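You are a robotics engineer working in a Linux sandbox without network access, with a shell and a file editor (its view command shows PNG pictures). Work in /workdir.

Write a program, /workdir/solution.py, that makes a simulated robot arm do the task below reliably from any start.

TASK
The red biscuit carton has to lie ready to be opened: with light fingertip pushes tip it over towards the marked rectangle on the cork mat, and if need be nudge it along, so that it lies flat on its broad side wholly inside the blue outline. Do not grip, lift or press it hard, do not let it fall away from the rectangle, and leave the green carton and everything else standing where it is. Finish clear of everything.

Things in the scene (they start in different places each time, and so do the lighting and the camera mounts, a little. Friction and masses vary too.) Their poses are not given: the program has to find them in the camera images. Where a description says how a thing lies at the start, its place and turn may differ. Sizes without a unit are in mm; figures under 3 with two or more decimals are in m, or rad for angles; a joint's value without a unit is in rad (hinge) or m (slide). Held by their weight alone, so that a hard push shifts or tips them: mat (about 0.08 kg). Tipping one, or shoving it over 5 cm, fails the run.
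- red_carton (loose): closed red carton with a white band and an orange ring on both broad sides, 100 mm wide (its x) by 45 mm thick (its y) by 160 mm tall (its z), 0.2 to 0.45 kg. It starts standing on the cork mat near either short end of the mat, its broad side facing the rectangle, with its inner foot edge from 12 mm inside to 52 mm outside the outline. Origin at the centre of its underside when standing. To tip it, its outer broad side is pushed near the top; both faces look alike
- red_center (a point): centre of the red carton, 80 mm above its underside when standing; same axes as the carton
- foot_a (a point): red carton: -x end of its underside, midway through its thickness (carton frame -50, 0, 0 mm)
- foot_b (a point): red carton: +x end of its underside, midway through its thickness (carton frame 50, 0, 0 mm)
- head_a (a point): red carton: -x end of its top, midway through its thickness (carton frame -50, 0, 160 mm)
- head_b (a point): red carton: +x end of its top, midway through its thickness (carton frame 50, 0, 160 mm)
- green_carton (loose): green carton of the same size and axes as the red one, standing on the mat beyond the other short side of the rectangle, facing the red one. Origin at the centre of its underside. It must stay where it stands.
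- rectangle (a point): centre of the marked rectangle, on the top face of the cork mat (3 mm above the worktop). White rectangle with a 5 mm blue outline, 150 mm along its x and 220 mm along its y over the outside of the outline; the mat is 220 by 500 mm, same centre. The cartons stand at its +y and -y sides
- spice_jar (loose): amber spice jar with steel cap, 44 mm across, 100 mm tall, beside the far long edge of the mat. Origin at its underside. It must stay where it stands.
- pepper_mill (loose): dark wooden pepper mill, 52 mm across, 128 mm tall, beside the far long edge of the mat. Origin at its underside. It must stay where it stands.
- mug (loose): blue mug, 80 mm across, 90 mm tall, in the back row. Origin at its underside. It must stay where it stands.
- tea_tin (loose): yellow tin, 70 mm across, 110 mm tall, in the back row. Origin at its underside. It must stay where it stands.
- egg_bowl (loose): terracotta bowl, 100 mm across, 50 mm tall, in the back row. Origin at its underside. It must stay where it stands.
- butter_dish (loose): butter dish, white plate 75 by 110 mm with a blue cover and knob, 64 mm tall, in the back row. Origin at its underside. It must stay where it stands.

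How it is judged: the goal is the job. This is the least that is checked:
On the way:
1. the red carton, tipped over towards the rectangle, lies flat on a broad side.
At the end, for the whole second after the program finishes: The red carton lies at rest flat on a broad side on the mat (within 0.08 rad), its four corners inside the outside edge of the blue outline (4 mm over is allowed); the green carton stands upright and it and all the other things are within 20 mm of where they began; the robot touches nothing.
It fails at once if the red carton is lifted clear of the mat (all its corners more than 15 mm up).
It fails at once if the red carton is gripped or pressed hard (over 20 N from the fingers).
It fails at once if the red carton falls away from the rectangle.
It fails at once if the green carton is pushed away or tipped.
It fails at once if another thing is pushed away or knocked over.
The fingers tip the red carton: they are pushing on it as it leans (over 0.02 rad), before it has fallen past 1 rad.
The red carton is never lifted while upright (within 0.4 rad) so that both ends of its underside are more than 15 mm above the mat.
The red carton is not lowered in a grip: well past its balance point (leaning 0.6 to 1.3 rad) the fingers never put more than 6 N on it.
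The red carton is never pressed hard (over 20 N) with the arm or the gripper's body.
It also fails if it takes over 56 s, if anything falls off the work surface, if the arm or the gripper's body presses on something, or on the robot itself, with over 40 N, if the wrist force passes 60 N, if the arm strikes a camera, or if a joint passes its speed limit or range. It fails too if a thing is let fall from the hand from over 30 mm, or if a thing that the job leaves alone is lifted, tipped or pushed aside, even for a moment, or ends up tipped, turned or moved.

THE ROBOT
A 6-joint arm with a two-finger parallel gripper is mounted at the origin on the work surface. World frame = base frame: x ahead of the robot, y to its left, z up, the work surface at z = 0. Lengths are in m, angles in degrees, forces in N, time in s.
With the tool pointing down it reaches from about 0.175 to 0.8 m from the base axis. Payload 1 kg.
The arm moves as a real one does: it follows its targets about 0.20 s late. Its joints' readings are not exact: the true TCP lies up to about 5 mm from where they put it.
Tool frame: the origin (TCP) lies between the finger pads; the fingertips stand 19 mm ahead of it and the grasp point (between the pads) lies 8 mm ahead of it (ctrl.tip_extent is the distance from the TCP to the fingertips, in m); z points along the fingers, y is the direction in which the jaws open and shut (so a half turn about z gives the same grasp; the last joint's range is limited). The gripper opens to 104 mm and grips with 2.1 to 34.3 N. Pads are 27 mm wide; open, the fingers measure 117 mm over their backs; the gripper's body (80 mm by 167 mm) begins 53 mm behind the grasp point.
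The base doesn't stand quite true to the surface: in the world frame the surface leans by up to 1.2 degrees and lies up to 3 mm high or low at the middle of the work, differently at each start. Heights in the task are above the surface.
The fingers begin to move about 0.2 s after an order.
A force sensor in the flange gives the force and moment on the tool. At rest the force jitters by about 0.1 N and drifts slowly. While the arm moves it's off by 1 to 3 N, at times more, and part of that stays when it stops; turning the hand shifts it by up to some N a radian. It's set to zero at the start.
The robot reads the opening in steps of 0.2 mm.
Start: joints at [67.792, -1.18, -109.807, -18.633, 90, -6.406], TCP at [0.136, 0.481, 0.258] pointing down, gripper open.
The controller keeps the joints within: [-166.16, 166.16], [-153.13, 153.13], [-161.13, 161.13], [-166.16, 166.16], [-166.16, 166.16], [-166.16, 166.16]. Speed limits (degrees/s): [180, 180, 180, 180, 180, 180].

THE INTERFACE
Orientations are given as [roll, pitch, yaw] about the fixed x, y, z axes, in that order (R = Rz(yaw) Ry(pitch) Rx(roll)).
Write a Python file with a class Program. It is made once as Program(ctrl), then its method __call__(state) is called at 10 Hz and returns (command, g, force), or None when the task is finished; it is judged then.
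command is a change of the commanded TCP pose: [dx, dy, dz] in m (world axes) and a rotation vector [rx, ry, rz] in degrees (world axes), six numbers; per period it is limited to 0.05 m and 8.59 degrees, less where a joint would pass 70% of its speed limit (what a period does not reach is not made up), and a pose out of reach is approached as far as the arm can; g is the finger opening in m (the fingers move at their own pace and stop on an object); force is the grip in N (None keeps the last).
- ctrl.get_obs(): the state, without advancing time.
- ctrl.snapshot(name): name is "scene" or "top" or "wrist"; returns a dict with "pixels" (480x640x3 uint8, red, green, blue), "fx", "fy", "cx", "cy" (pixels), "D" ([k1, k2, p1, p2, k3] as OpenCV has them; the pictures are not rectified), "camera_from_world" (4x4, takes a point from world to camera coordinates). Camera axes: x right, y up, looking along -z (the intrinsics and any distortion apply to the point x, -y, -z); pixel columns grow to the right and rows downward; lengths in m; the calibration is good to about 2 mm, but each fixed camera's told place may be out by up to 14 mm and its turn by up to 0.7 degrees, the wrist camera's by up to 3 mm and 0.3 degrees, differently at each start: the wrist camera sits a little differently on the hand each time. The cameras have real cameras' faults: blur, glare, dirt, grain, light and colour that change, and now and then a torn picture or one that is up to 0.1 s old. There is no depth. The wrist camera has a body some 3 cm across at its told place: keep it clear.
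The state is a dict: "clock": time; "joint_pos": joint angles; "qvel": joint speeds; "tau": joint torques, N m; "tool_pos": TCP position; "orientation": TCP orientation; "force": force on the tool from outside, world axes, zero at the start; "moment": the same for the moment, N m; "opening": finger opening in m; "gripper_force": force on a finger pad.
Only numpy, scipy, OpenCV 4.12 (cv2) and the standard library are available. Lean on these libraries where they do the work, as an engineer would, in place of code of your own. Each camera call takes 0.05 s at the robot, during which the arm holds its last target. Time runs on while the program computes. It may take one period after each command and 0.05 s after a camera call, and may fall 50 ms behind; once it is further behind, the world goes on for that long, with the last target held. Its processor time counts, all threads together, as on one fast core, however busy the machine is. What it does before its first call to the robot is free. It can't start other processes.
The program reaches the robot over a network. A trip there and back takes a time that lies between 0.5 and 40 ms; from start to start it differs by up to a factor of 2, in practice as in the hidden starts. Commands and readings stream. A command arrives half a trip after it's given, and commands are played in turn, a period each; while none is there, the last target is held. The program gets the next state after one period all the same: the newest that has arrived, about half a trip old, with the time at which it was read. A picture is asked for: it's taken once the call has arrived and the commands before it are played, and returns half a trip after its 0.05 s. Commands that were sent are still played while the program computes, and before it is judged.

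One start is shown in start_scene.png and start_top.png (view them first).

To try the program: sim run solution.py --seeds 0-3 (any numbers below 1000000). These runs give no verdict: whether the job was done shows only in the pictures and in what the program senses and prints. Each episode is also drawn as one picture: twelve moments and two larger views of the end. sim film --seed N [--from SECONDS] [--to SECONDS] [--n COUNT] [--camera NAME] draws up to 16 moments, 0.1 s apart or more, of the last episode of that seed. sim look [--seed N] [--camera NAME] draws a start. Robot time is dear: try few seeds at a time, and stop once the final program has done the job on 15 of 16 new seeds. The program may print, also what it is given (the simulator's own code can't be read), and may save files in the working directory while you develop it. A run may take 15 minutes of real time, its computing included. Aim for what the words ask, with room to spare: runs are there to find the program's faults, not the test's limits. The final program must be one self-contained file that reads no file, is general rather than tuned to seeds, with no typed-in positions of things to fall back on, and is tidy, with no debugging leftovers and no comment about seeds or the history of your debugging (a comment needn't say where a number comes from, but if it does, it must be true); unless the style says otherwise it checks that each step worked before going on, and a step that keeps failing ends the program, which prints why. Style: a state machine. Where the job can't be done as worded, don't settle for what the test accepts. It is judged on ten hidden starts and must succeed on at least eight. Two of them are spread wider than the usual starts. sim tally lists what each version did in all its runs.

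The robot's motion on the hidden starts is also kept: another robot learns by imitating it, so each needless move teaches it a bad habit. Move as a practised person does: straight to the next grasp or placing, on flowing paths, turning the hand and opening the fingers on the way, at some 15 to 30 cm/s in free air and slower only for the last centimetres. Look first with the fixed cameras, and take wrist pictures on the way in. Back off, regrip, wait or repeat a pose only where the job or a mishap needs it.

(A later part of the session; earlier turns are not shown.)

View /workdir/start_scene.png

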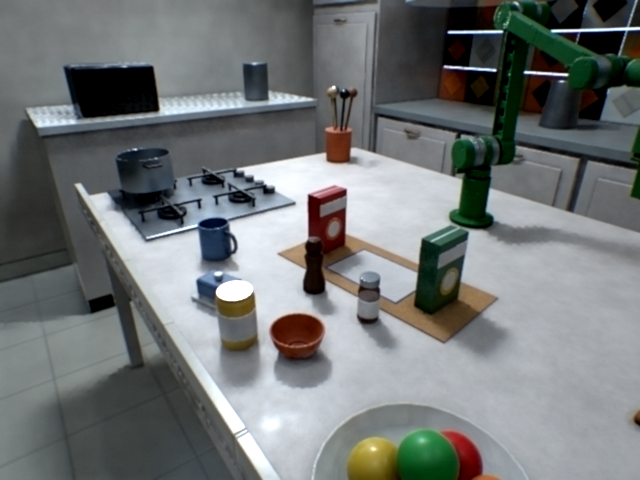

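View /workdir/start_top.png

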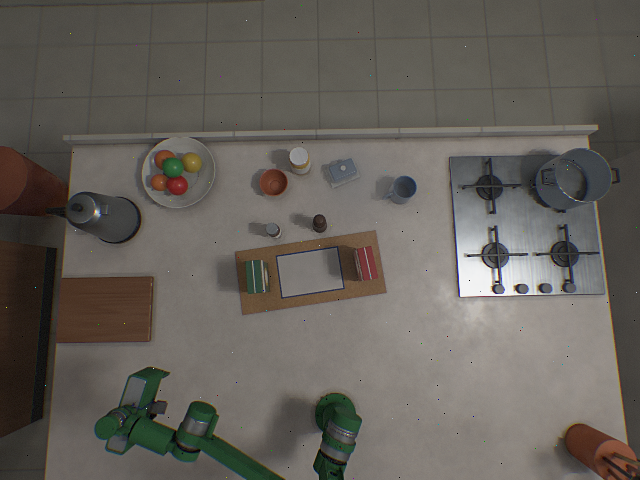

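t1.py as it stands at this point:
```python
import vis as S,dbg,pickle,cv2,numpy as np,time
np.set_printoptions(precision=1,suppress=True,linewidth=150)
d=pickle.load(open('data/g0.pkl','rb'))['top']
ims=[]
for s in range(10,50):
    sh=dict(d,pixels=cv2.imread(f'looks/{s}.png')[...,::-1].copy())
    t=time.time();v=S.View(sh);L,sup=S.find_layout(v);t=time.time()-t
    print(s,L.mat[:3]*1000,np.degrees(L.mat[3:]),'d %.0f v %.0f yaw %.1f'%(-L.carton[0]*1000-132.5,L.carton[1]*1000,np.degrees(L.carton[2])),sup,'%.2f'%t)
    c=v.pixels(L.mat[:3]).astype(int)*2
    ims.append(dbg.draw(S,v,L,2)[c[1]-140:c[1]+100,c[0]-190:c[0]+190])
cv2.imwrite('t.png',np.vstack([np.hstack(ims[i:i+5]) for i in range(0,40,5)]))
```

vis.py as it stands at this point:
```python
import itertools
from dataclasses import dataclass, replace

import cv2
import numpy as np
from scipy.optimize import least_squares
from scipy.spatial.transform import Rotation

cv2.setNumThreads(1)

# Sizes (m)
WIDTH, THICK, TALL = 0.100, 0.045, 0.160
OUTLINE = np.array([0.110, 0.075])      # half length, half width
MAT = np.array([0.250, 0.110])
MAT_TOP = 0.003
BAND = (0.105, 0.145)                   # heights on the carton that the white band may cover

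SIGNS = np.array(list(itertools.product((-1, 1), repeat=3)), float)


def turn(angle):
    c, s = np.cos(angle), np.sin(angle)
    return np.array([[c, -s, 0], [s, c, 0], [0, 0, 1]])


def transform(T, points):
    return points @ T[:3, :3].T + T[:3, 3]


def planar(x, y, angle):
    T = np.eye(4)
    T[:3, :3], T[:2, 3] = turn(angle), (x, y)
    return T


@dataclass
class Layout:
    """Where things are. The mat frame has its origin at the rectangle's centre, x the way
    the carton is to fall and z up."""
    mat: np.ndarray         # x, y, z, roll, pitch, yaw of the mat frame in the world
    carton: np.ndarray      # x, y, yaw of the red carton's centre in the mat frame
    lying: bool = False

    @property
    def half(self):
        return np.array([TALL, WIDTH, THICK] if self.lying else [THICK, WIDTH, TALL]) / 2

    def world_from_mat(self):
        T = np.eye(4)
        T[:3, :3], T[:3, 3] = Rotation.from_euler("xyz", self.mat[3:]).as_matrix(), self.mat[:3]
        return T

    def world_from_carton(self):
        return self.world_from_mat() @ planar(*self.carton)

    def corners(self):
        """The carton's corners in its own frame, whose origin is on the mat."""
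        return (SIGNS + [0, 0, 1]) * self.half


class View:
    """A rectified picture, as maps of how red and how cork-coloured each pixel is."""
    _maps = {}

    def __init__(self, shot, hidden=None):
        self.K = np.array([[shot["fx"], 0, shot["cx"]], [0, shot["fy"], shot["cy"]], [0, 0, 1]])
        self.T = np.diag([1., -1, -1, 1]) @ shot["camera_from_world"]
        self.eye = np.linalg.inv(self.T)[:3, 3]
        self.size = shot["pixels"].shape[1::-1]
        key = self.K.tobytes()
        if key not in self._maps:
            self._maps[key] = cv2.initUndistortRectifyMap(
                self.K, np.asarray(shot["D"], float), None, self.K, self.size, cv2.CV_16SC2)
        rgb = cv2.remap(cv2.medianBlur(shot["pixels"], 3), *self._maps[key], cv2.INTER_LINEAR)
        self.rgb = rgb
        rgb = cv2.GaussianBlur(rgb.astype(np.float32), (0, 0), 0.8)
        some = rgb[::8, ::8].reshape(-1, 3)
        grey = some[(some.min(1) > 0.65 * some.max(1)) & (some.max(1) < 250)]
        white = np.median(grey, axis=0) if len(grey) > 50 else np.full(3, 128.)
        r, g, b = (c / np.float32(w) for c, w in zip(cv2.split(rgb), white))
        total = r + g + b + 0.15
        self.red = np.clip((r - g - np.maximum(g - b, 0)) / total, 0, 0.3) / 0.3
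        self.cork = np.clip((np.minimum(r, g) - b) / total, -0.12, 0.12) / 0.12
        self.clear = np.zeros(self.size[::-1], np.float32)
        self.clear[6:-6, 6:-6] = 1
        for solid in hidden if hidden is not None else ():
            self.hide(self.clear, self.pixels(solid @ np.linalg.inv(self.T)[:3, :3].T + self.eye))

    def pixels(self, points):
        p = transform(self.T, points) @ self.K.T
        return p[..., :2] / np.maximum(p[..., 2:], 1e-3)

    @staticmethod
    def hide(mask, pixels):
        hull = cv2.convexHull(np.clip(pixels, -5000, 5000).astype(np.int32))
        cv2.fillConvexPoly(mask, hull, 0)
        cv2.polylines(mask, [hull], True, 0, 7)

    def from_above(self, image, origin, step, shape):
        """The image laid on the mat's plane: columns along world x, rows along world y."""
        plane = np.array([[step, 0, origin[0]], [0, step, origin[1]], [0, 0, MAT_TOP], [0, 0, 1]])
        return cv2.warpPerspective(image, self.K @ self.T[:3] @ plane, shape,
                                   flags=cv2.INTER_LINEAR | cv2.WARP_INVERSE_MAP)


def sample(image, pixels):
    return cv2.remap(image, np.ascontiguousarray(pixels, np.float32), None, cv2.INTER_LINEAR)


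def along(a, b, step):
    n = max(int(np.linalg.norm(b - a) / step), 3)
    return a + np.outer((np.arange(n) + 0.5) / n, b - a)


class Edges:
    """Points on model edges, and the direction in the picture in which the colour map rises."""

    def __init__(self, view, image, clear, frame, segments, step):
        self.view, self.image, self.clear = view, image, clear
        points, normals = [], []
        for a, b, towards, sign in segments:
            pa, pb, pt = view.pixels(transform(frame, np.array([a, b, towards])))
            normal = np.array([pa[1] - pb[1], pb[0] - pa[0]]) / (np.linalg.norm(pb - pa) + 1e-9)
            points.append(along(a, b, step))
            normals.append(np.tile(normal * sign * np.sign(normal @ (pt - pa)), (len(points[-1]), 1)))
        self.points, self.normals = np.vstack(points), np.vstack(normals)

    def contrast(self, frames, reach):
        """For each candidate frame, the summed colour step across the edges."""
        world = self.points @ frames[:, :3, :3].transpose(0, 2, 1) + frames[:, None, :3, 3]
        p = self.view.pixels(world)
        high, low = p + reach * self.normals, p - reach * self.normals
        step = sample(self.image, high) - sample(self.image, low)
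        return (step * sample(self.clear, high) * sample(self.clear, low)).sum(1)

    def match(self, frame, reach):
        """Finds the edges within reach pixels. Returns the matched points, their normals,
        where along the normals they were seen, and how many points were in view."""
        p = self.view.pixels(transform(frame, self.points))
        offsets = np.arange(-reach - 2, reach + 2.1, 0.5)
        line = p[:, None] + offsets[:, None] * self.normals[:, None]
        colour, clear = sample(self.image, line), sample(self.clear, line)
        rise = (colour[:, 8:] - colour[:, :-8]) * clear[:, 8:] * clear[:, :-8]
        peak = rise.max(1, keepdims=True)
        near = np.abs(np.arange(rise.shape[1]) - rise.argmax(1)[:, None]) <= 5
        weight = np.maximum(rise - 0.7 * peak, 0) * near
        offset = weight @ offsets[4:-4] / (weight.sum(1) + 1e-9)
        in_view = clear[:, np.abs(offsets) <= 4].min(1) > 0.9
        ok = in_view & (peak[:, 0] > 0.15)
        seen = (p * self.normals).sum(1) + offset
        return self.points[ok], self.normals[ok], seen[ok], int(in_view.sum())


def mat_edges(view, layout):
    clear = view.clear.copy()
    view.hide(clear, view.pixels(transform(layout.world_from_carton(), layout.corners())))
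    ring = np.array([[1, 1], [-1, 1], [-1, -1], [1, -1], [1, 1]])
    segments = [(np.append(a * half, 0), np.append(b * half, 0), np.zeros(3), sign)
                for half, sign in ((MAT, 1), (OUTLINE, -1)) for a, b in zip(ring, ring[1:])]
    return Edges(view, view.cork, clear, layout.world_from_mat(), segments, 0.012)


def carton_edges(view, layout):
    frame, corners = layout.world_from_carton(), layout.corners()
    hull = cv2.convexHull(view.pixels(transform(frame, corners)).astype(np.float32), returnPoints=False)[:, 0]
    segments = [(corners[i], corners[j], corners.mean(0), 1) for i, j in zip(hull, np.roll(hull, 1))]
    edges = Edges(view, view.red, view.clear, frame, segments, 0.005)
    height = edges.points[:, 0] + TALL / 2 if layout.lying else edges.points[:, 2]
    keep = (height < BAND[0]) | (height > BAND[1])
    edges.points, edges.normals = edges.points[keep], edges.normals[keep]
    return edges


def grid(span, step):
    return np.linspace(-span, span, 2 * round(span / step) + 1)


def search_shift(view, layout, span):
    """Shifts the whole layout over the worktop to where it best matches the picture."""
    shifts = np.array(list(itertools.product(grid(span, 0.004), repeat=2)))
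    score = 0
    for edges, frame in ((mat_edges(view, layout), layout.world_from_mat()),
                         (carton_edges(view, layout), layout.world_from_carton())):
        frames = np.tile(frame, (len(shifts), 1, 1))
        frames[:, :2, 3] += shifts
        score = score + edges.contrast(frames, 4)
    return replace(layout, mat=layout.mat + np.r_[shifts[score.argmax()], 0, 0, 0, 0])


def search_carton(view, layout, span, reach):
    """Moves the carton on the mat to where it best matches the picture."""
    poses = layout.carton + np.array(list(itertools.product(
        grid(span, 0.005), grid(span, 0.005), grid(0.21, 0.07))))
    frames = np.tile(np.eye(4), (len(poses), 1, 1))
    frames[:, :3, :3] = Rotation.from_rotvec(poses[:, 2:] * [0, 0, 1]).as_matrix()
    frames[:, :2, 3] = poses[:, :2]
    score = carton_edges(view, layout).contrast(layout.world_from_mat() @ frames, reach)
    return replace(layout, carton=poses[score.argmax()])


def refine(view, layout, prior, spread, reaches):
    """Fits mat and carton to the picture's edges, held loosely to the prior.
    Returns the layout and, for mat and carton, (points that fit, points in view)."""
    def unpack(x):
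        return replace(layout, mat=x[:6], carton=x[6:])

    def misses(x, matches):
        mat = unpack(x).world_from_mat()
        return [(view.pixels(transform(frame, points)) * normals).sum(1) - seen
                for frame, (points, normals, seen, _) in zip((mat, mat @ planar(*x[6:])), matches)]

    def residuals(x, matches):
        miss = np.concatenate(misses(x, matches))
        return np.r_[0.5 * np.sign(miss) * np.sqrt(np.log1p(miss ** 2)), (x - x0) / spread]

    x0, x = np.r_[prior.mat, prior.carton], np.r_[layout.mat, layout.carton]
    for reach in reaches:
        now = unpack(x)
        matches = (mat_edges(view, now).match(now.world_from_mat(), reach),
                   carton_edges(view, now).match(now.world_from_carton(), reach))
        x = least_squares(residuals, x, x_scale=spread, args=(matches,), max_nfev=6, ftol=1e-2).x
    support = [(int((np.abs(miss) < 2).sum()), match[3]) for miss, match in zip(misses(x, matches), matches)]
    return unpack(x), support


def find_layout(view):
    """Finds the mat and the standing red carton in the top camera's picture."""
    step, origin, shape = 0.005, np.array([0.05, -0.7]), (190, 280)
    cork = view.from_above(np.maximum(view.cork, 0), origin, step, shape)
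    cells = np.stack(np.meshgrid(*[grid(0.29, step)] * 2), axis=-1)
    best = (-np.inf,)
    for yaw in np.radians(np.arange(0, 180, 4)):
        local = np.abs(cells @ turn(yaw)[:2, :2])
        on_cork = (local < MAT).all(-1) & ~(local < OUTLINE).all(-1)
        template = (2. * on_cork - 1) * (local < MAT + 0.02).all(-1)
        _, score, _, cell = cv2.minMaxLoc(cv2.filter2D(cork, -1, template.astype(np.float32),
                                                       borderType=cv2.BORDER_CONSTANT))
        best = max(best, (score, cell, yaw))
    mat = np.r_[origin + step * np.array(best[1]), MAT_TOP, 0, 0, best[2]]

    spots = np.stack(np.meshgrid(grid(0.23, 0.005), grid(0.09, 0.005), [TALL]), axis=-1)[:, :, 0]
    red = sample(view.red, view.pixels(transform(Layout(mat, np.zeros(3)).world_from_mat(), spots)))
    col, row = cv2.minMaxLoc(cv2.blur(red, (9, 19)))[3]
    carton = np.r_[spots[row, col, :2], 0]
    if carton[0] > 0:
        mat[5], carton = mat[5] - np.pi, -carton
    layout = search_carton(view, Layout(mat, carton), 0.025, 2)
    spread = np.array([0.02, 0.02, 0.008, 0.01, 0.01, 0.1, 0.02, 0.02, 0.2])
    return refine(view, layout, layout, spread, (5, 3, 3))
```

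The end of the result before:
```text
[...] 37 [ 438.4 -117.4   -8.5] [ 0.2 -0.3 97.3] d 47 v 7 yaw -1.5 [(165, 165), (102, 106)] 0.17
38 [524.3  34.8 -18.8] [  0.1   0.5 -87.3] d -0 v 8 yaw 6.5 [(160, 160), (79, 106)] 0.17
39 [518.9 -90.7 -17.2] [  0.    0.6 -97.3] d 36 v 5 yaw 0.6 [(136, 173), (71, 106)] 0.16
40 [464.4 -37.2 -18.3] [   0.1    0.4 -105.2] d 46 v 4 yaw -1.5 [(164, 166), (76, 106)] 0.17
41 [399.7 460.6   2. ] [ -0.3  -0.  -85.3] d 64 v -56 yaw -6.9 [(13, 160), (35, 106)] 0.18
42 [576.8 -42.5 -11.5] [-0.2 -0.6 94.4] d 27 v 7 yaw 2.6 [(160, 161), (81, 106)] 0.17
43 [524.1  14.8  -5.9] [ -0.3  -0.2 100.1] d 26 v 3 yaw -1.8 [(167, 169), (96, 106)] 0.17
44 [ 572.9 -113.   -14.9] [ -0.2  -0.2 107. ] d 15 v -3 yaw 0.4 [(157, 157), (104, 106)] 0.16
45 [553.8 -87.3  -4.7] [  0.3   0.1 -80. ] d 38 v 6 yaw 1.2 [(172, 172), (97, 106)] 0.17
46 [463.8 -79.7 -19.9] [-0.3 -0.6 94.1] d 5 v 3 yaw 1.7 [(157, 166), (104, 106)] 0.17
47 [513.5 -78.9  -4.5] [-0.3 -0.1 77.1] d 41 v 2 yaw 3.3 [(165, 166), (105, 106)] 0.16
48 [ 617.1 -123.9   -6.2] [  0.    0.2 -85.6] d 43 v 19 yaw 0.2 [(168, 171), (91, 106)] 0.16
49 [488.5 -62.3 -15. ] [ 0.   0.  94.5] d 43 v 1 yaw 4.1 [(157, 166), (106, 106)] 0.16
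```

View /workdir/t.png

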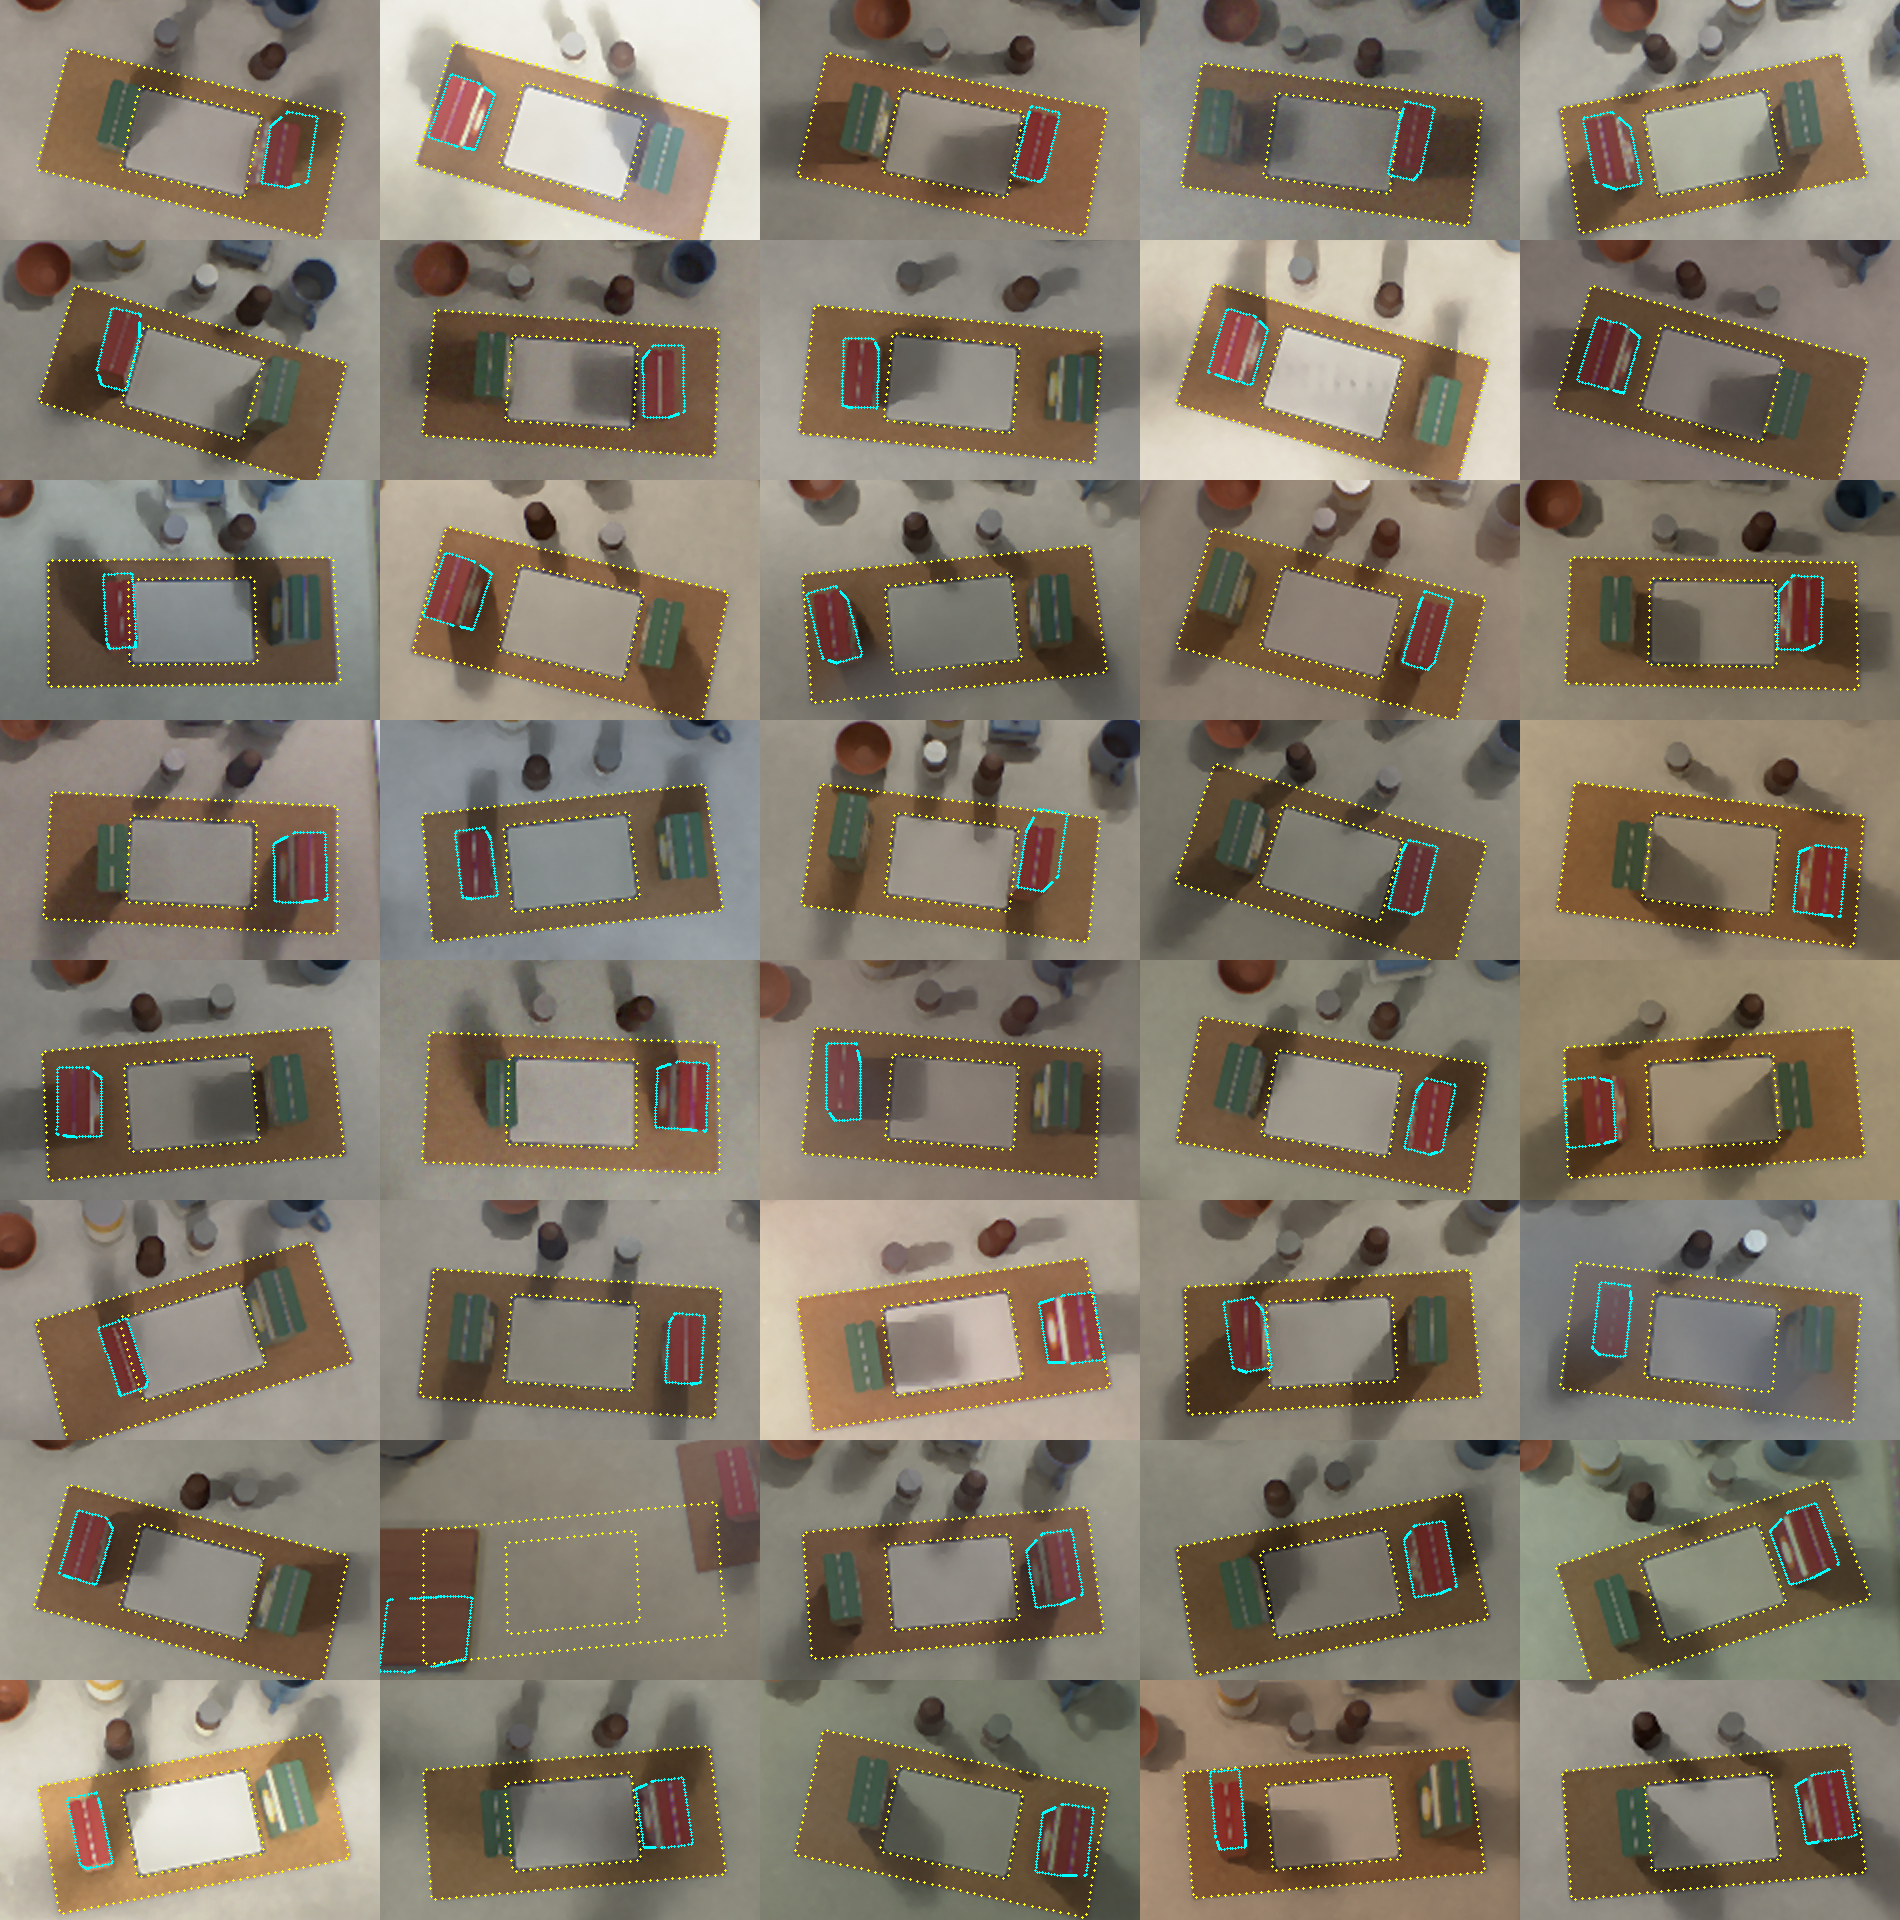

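```bash
cd /workdir; python3 - <<'E'
s=open('vis.py').read()
s=s.replace("self.cork = np.clip((np.minimum(r, g) - b) / total, -0.12, 0.12) / 0.12","self.cork = np.clip((r - b) / total, -0.2, 0.2) / 0.2")
s=s.replace('''def along(a, b, step):
    n = max(int(np.linalg.norm(b - a) / step), 3)
    return a + np.outer((np.arange(n) + 0.5) / n, b - a)


''','')
s=s.replace("frame, segments, step):","frame, segments, count):")
s=s.replace('''        for a, b, towards, sign in segments:
            pa, pb, pt = view.pixels(transform(frame, np.array([a, b, towards])))
            normal = np.array([pa[1] - pb[1], pb[0] - pa[0]]) / (np.linalg.norm(pb - pa) + 1e-9)
            points.append(along(a, b, step))
            normals.append(np.tile(normal * sign * np.sign(normal @ (pt - pa)), (len(points[-1]), 1)))
''','''        seen = view.pixels(transform(frame, np.array([segment[:3] for segment in segments])))
        lengths = np.linalg.norm(seen[:, 1] - seen[:, 0], axis=1) + 1e-9
        for (a, b, _, sign), (pa, pb, inside), length in zip(segments, seen, lengths):
            n = int(np.ceil(count * length / lengths.sum()))
            normal = np.array([pa[1] - pb[1], pb[0] - pa[0]]) / length
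            points.append(a + np.outer((np.arange(n) + 0.5) / n, b - a))
            normals.append(np.tile(normal * sign * np.sign(normal @ (inside - pa)), (n, 1)))
''')
s=s.replace("segments, 0.012)","segments, 200)").replace("segments, 0.005)","segments, 100)")
a=s.index("        on_cork ="); b=s.index("        best = max(")
s=s[:a]+'''        steps = []
        for half, sign in ((MAT, 1), (OUTLINE, -1)):
            outside = (local - half).max(-1)
            within, beyond = np.abs(outside + 0.01) < 0.008, np.abs(outside - 0.01) < 0.008
            template = sign * (within / within.sum() - beyond / beyond.sum())
            steps.append(cv2.filter2D(cork, -1, template.astype(np.float32), borderType=cv2.BORDER_CONSTANT))
        _, score, _, cell = cv2.minMaxLoc(np.minimum(*steps))
'''+s[b:]
s=s.replace("[0.02, 0.02, 0.008, 0.01, 0.01, 0.1,","[0.02, 0.02, 0.005, 0.01, 0.01, 0.1,")
open('vis.py','w').write(s)
E
python3 t1.py
cat > ctl.py <<'E'


# ---------------------------------------------------------------- motion

PERIOD = 0.1
LAG = 0.25                  # s until the arm has caught up with its target
ACCELERATION = 0.6          # m/s^2
TRAVEL_SPEED, NEAR_SPEED, PUSH_SPEED = 0.28, 0.16, 0.06
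TURN_RADIUS = 0.15          # m of path that a radian of turning counts for


@dataclass
class Waypoint:
    pose: np.ndarray        # x, y, z, yaw of the TCP, tool pointing down
    speed: float            # on the way to it
    blend: float = 0.0      # the corner here is rounded over this distance


class Mover:
    """Leads the commanded pose along straight lines with rounded corners."""
    SCALE = np.array([1, 1, 1, TURN_RADIUS])

    def __init__(self, state):
        self.rotation = Rotation.from_euler("xyz", state["orientation"], degrees=True)
        self.pose = np.r_[state["tool_pos"], np.radians(state["orientation"][2])]
        self.speed = 0.0
        self.follow([Waypoint(self.pose, NEAR_SPEED)])

    def follow(self, waypoints):
        knots = [self.pose * self.SCALE] + [w.pose * self.SCALE for w in waypoints]
        points, limits = [knots[0]], [np.inf]
        for i, waypoint in enumerate(waypoints):
            before, corner, after = points[-1], knots[i + 1], knots[min(i + 2, len(waypoints))]
            legs = np.linalg.norm([before - corner, after - corner], axis=1) + 1e-9
            blend = min(waypoint.blend, legs[0], 0.6 * legs[1])
            enter, leave = corner + (before - corner) * blend / legs[0], corner + (after - corner) * blend / legs[1]
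            line = np.linspace(before, enter, int(legs[0] / 0.002) + 3)[1:]
            t = np.linspace(0, 1, 12)[1:, None]
            arc = (1 - t) ** 2 * enter + 2 * t * (1 - t) * corner + t ** 2 * leave
            points += [*line, *arc]
            limits += [waypoint.speed] * len(line)
            limits += [min(waypoint.speed, max(np.sqrt(ACCELERATION * blend), 0.03))] * len(arc)
        points, speed = np.array(points), np.array(limits)
        steps = np.linalg.norm(np.diff(points, axis=0), axis=1)
        speed[0], speed[-1] = self.speed, 0
        for i in range(1, len(speed)):
            speed[i] = min(speed[i], np.sqrt(speed[i - 1] ** 2 + 2 * ACCELERATION * steps[i - 1]))
        for i in range(len(speed) - 2, -1, -1):
            speed[i] = min(speed[i], np.sqrt(speed[i + 1] ** 2 + 2 * ACCELERATION * steps[i]))
        self.times = np.r_[0, np.cumsum(2 * steps / (speed[1:] + speed[:-1] + 1e-6))]
        self.points, self.speeds, self.time = points / self.SCALE, speed, 0.0

    @property
    def remaining(self):
        """Seconds until the path's end; negative once it has been commanded."""
        return self.times[-1] - self.time

    def step(self):
        self.time += PERIOD
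        pose = np.array([np.interp(self.time, self.times, axis) for axis in self.points.T])
        rotation = Rotation.from_euler("xyz", [np.pi, 0, pose[3]])
        command = np.r_[pose[:3] - self.pose[:3], (rotation * self.rotation.inv()).as_rotvec(degrees=True)]
        self.pose, self.rotation = pose, rotation
        self.speed = np.interp(self.time, self.times, self.speeds)
        return command


# ---------------------------------------------------------------- the job

OPENING = 0.072             # both fingertips land on the carton, well apart
FINGER_HALF = 0.0135        # half a finger's width, along the push
TRAVEL_HEIGHT = 0.235       # fingertip heights above the mat
GATE_HEIGHT = 0.190
TIP_HEIGHT = 0.140
NUDGE_HEIGHT = 0.018
TIP_ANGLE = np.radians(24)  # the carton balances at 15.7 degrees
STAND_OFF = 0.018
GOOD_MARGIN = 0.008
FORCE_LIMIT = 12.0


def margin(pose):
    x, y, yaw = pose
    c, s = np.abs(np.cos(yaw)), np.abs(np.sin(yaw))
    return np.minimum(OUTLINE[0] - np.abs(x) - (TALL * c + WIDTH * s) / 2,
                      OUTLINE[1] - np.abs(y) - (TALL * s + WIDTH * c) / 2)


def plan_nudge(carton):
    ahead, slant, curl = (a.ravel() for a in np.meshgrid(
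        np.arange(0.004, 0.14, 0.002), grid(0.3, 0.02), grid(4, 0.2)))
    aside, swing = ahead * slant, ahead * curl
    heading = carton[2] + swing / 2
    goals = carton[:, None] + [ahead * np.cos(heading) - aside * np.sin(heading),
                               ahead * np.sin(heading) + aside * np.cos(heading), swing]
    lever = np.abs(TALL / 2 * slant + 0.09 ** 2 * curl)
    score = margin(goals) - 0.1 * np.abs(goals[0]) - 0.05 * lever - 0.005 * np.abs(slant)
    return goals[:, np.where(lever < 0.03, score, -np.inf).argmax()]


class Program:
    def __init__(self, ctrl):
        self.ctrl = ctrl
        self.mover = None
        self.stage = self.survey
        self.n = 0

    def __call__(self, state):
        self.state = state
        if self.mover is None:
            self.mover = Mover(state)
        self.stage = self.stage() or self.stage
        if self.stage == self.done:
            return None
        return self.mover.step(), OPENING, None

    def done(self):
        pass

    def hand(self, carton, x, height):
        frame = self.layout.world_from_mat() @ planar(*carton)
        position = transform(frame, np.array([x - FINGER_HALF, 0, 0])) + [0, 0, height + self.ctrl.tip_extent]
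        yaw = np.arctan2(frame[1, 0], frame[0, 0])
        return np.r_[position, yaw + np.pi * np.round((self.mover.pose[3] - yaw) / np.pi)]

    def wrist(self):
        return View(self.ctrl.snapshot("wrist"))

    def survey(self):
        self.layout, sup = find_layout(View(self.ctrl.snapshot("top")))
        print(self.layout, sup)
        self.layout.mat[2:5] = MAT_TOP, 0, 0
        c = self.layout.carton
        self.mover.follow([Waypoint(self.hand(c, -THICK / 2 - 0.03, TRAVEL_HEIGHT), TRAVEL_SPEED, 0.04),
                           Waypoint(self.hand(c, -THICK / 2 - 0.03, GATE_HEIGHT), NEAR_SPEED)])
        return self.approach

    def approach(self):
        self.n += 1
        if self.mover.remaining < 1.3 and self.n % 2 == 0:
            v = self.wrist()
            if self.mover.remaining < -0.3:
                L = search_shift(v, self.layout, 0.036)
                self.layout, sup = refine(v, L, L, np.array([0.02, 0.02, 0.004, 0.01, 0.01, 0.02, 0.01, 0.01, 0.1]), (10, 5, 3))
                print(self.layout, sup)
                c = self.layout.carton
                end = THICK / 2 + (TIP_HEIGHT * np.sin(TIP_ANGLE) - THICK) / np.cos(TIP_ANGLE)
                self.mover.follow([Waypoint(self.hand(c, -THICK / 2 - STAND_OFF, TIP_HEIGHT), NEAR_SPEED, 0.012),
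                                   Waypoint(self.hand(c, end, TIP_HEIGHT), PUSH_SPEED),
                                   Waypoint(self.hand(c, THICK / 2 - STAND_OFF, TIP_HEIGHT), NEAR_SPEED)])
                return self.tip

    def tip(self):
        if self.mover.remaining < 0:
            v = self.wrist()
        if self.mover.remaining < -0.6:
            c = self.layout.carton
            L = replace(self.layout, lying=True, carton=c + (THICK + TALL) / 2 * np.array([np.cos(c[2]), np.sin(c[2]), 0]))
            print('expected', L.carton)
            L = search_carton(v, L, 0.03, 5)
            self.layout, sup = refine(v, L, L, np.array([0.003, 0.003, 0.003, 0.01, 0.01, 0.01, 0.02, 0.02, 0.2]), (10, 5, 3))
            print(self.layout, sup)
            c = self.layout.carton
            g = plan_nudge(c)
            print('goal', g, margin(g))
            self.mover.follow([Waypoint(self.hand(c, -TALL / 2 - STAND_OFF, NUDGE_HEIGHT), NEAR_SPEED, 0.012),
                               Waypoint(self.hand(c, -TALL / 2, NUDGE_HEIGHT), PUSH_SPEED, 0.005),
                               Waypoint(self.hand(g, -TALL / 2, NUDGE_HEIGHT), PUSH_SPEED),
                               Waypoint(self.hand(g, -TALL / 2 - 0.015, NUDGE_HEIGHT + 0.02), NEAR_SPEED, 0.02),
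                               Waypoint(self.hand(g, -TALL / 2 - 0.015, 0.16), TRAVEL_SPEED)])
            self.layout.carton = g
            return self.nudge

    def nudge(self):
        if self.mover.remaining < -0.3:
            v = self.wrist()
            L = search_carton(v, self.layout, 0.03, 5)
            self.layout, sup = refine(v, L, L, np.array([0.003, 0.003, 0.003, 0.01, 0.01, 0.01, 0.02, 0.02, 0.2]), (10, 5, 3))
            print(self.layout, sup, margin(self.layout.carton))
            return self.done
E
cat > rec.py <<'E'


import pickle, os, time
np.set_printoptions(precision=4, suppress=True, linewidth=200)
_P = Program
class Program:
    def __init__(s, ctrl):
        s.ctrl, s.tip_extent, s.log, s.shots = ctrl, ctrl.tip_extent, [], []
        s.name = f'/workdir/data/r{len(os.listdir("/workdir/data")):03d}.pkl'
        s.p = _P(s)
    def get_obs(s): return s.ctrl.get_obs()
    def snapshot(s, n):
        d = s.ctrl.snapshot(n)
        s.shots.append(dict(d, cam=n, st=s.st, stage=s.p.stage.__name__, speed=s.p.mover.speed))
        return d
    def __call__(s, st):
        s.st = st; t = time.process_time()
        r = s.p(st)
        s.log.append((st, s.p.mover.pose.copy(), getattr(s.p.stage,'__name__',''), time.process_time() - t))
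        if r is None:
            pickle.dump((s.log, s.shots), open(s.name, 'wb')); print(s.name)
        return r
E
cat vis.py ctl.py rec.py > dev.py; sim run dev.py --seeds 0,5
```

```text
10 [565.  -65.8 -10.1] [-0.2 -0.4 75.5] d -8 v 4 yaw 2.0 [(154, 186), (79, 99)] 0.28
11 [468.6  73.4  -9.5] [  -0.1   -0.2 -106.5] d 44 v -8 yaw -2.3 [(180, 189), (98, 99)] 0.28
12 [542.3  89.6  -6.7] [-0.3  0.1 77.7] d 4 v -10 yaw -2.4 [(185, 185), (94, 101)] 0.28
13 [590.   53.5  -9. ] [-0.1  0.7 81.5] d -3 v -4 yaw -4.3 [(181, 182), (86, 100)] 0.28
14 [587.9 101.2  -5.7] [  0.2   0.2 -79.6] d 23 v -1 yaw 1.0 [(186, 186), (81, 98)] 0.27
15 [617.3 -76.3 -11.5] [  -0.2    0.7 -107.3] d -1 v -0 yaw 1.7 [(173, 182), (86, 98)] 0.27
16 [538.6  -5.8 -11.1] [-0.2  0.3 85.2] d -3 v 7 yaw 2.2 [(180, 188), (70, 100)] 0.28
17 [488.6 -41.6  -6.3] [  0.3   0.7 -96.3] d 15 v -9 yaw 1.6 [(191, 191), (68, 101)] 0.27
18 [495.1  61.6 -12. ] [   0.1   -0.1 -106.6] d 21 v 6 yaw 0.6 [(191, 192), (89, 99)] 0.27
19 [490.  80. -10.] [  -0.     0.1 -105.8] d 29 v -6 yaw -0.1 [(179, 189), (99, 99)] 0.28
20 [573.5 -91.  -10.4] [  0.1   0.2 -90.1] d -10 v -5 yaw 2.8 [(165, 187), (87, 100)] 0.27
21 [481.6 103.6  -1.7] [  -0.1    0.3 -103.8] d 45 v 2 yaw -3.7 [(190, 190), (93, 99)] 0.27
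22 [542.5 -12.6  -0.1] [  0.2   0.3 -84.9] d 53 v 1 yaw 3.1 [(177, 191), (60, 101)] 0.27
23 [591.5  78.9 -10.2] [-0.1  0.4 74.7] d 26 v 1 yaw -3.0 [(187, 187), (79, 98)] 0.27
24 [557.7 -37.2  -8.1] [-0.2 -0.6 88.1] d 1 v -4 yaw -1.6 [(184, 184), (86, 98)] 0.28
25 [ 523.1 -108.1   -8.5] [-0.1 -0.1 86.2] d 29 v 10 yaw 1.3 [(161, 180), (89, 97)] 0.27
26 [504.2 -33.  -14.2] [  0.3   0.8 -84.6] d 21 v 3 yaw -1.2 [(191, 192), (74, 100)] 0.28
27 [640.5 -19.8  -9.8] [-0.   0.4 81.8] d -4 v 7 yaw -3.4 [(179, 179), (72, 97)] 0.28
28 [545.   44.4 -12.3] [-0.3  0.8 72.6] d 3 v -0 yaw 2.1 [(188, 188), (97, 100)] 0.27
29 [474.2 -39.7  -2.5] [-0.   0.2 82.4] d 35 v 13 yaw -0.7 [(185, 195), (98, 100)] 0.28
30 [503.   24.4  -3.7] [  0.1  -0.  -85.9] d 43 v 7 yaw -3.9 [(189, 189), (86, 98)] 0.28
31 [442.2 -79.2  -9.1] [-0.2 -0.3 87.2] d 30 v -12 yaw -1.6 [(170, 183), (92, 98)] 0.28
32 [589.2 -85.8  -2.9] [  0.2   0.7 -95.5] d 50 v 2 yaw 3.8 [(186, 186), (80, 100)] 0.28
33 [549.9  33.    1. ] [-0.4  0.5 79.4] d 25 v 7 yaw -2.3 [(193, 193), (77, 99)] 0.28
34 [431.6  64.9 -12.8] [ -0.    0.3 -86.7] d 31 v -3 yaw 2.1 [(184, 194), (95, 98)] 0.28
35 [567.8 -94.6  -1.7] [  0.4  -0.3 -74.5] d -10 v -6 yaw 2.8 [(177, 185), (102, 102)] 0.28
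36 [504.9 106.4  -2.9] [-0.2  0.7 85.1] d 53 v 7 yaw 1.0 [(197, 197), (91, 101)] 0.28
37 [ 437.3 -117.4   -3. ] [ 0.1 -0.4 97.3] d 45 v 5 yaw -1.5 [(189, 189), (95, 96)] 0.28
38 [522.9  35.7  -9.9] [  0.1   0.6 -87.2] d -6 v 7 yaw 0.0 [(185, 185), (64, 100)] 0.27
39 [517.5 -93.3  -9.5] [ -0.    0.7 -97.3] d 38 v 7 yaw 1.3 [(154, 198), (64, 99)] 0.28
40 [463.4 -37.4 -10.4] [   0.1    0.6 -105.2] d 45 v 4 yaw -1.2 [(192, 192), (69, 102)] 0.28
41 [565.8  24.1   0.7] [ -0.4   0.7 -79.5] d 24 v 24 yaw 1.7 [(171, 186), (64, 99)] 0.27
42 [575.9 -42.8  -5.5] [-0.2 -0.8 94.5] d 25 v 9 yaw 2.2 [(188, 188), (74, 96)] 0.28
43 [523.1  14.4  -0.5] [ -0.4  -0.2 100.1] d 25 v 3 yaw -1.8 [(188, 192), (92, 99)] 0.27
44 [ 572.2 -113.3   -9.6] [ -0.2  -0.4 107. ] d 13 v -3 yaw -0.1 [(191, 191), (94, 97)] 0.27
45 [553.1 -87.5  -1.1] [  0.3   0.3 -80. ] d 38 v 2 yaw 0.7 [(204, 204), (89, 100)] 0.27
46 [462.9 -78.9  -9.7] [-0.1 -0.7 94.1] d 4 v 5 yaw 1.8 [(180, 190), (97, 99)] 0.27
47 [512.6 -79.    0. ] [-0.3 -0.2 77.2] d 40 v 2 yaw 3.0 [(190, 190), (97, 98)] 0.27
48 [ 616.4 -123.8   -1.8] [ -0.1  -0.  -85.6] d 42 v 0 yaw 1.0 [(193, 198), (99, 100)] 0.26
49 [487.5 -61.7  -7.6] [ 0.1  0.1 94.5] d 41 v 1 yaw 4.3 [(181, 191), (99, 99)] 0.27
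seed 0: ran (12.69 s, 0.3 s of it while the program computed)
  peaks (forces smoothed over 0.04 s; joint_speed as a share of its limit): {'wrist_N': 3.09, 'joint_speed': 0.27}
  printed:
    Layout(mat=array([ 0.5297, -0.0685, -0.0006, -0.0016, -0.0029,  1.272 ]), carton=array([-0.1306, -0.0035,  0.0352]), lying=False) [(170, 183), (86, 100)]
    Layout(mat=array([ 0.5172, -0.0694,  0.0002,  0.0053, -0.0094,  1.2834]), carton=array([-0.1271, -0.003 ,  0.0296]), lying=False) [(64, 64), (101, 102)]
    expected [-0.0246 -0.      0.0296]
    Layout(mat=array([ 0.5178, -0.0698,  0.001 ,  0.0084, -0.0116,  1.283 ]), carton=array([-0.0222,  0.0014,  0.0166]), lying=True) [(77, 86), (55, 55)]
    goal [-0.0002  0.0002 -0.001 ] 0.024698849792801902
    Layout(mat=array([ 0.5176, -0.0701,  0.001 ,  0.0123, -0.014 ,  1.2831]), carton=array([-0.0021,  0.0013, -0.0035]), lying=True) [(95, 107), (59, 59)] 0.023436082702104455
    /workdir/data/r002.pkl
seed 5: ran (11.93 s, 0.3 s of it while the program computed)
  peaks (forces smoothed over 0.04 s; joint_speed as a share of its limit): {'wrist_N': 1.54, 'joint_speed': 0.22}
  printed:
    Layout(mat=array([ 0.4448,  0.0013, -0.0089,  0.0005,  0.0118, -1.7094]), carton=array([-0.1451, -0.0087, -0.0499]), lying=False) [(184, 191), (66, 99)]
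    Layout(mat=array([ 0.442 ,  0.0023, -0.0025, -0.0113,  0.0048, -1.7012]), carton=array([-0.1444, -0.0083, -0.048 ]), lying=False) [(57, 87), (61, 95)]
    expected [-0.042  -0.0133 -0.048 ]
    Layout(mat=array([ 0.4424,  0.0025, -0.0032, -0.0111,  0.0106, -1.7008]), carton=array([-0.046 , -0.0143, -0.0455]), lying=True) [(74, 107), (65, 69)]
    goal [ 0.0063 -0.001  -0.0039] 0.023508307001112463
    Layout(mat=array([ 0.4425,  0.003 , -0.0039, -0.0116,  0.0159, -1.7   ]), carton=array([ 0.0004, -0.0036, -0.0107]), lying=True) [(102, 129), (64, 89)] 0.02052414691739632
    /workdir/data/r002.pkl
seed 0 drawn, picture: /workdir/pics/film_4_0.png
seed 5 drawn, picture: /workdir/pics/film_4_5.png
2 run
```

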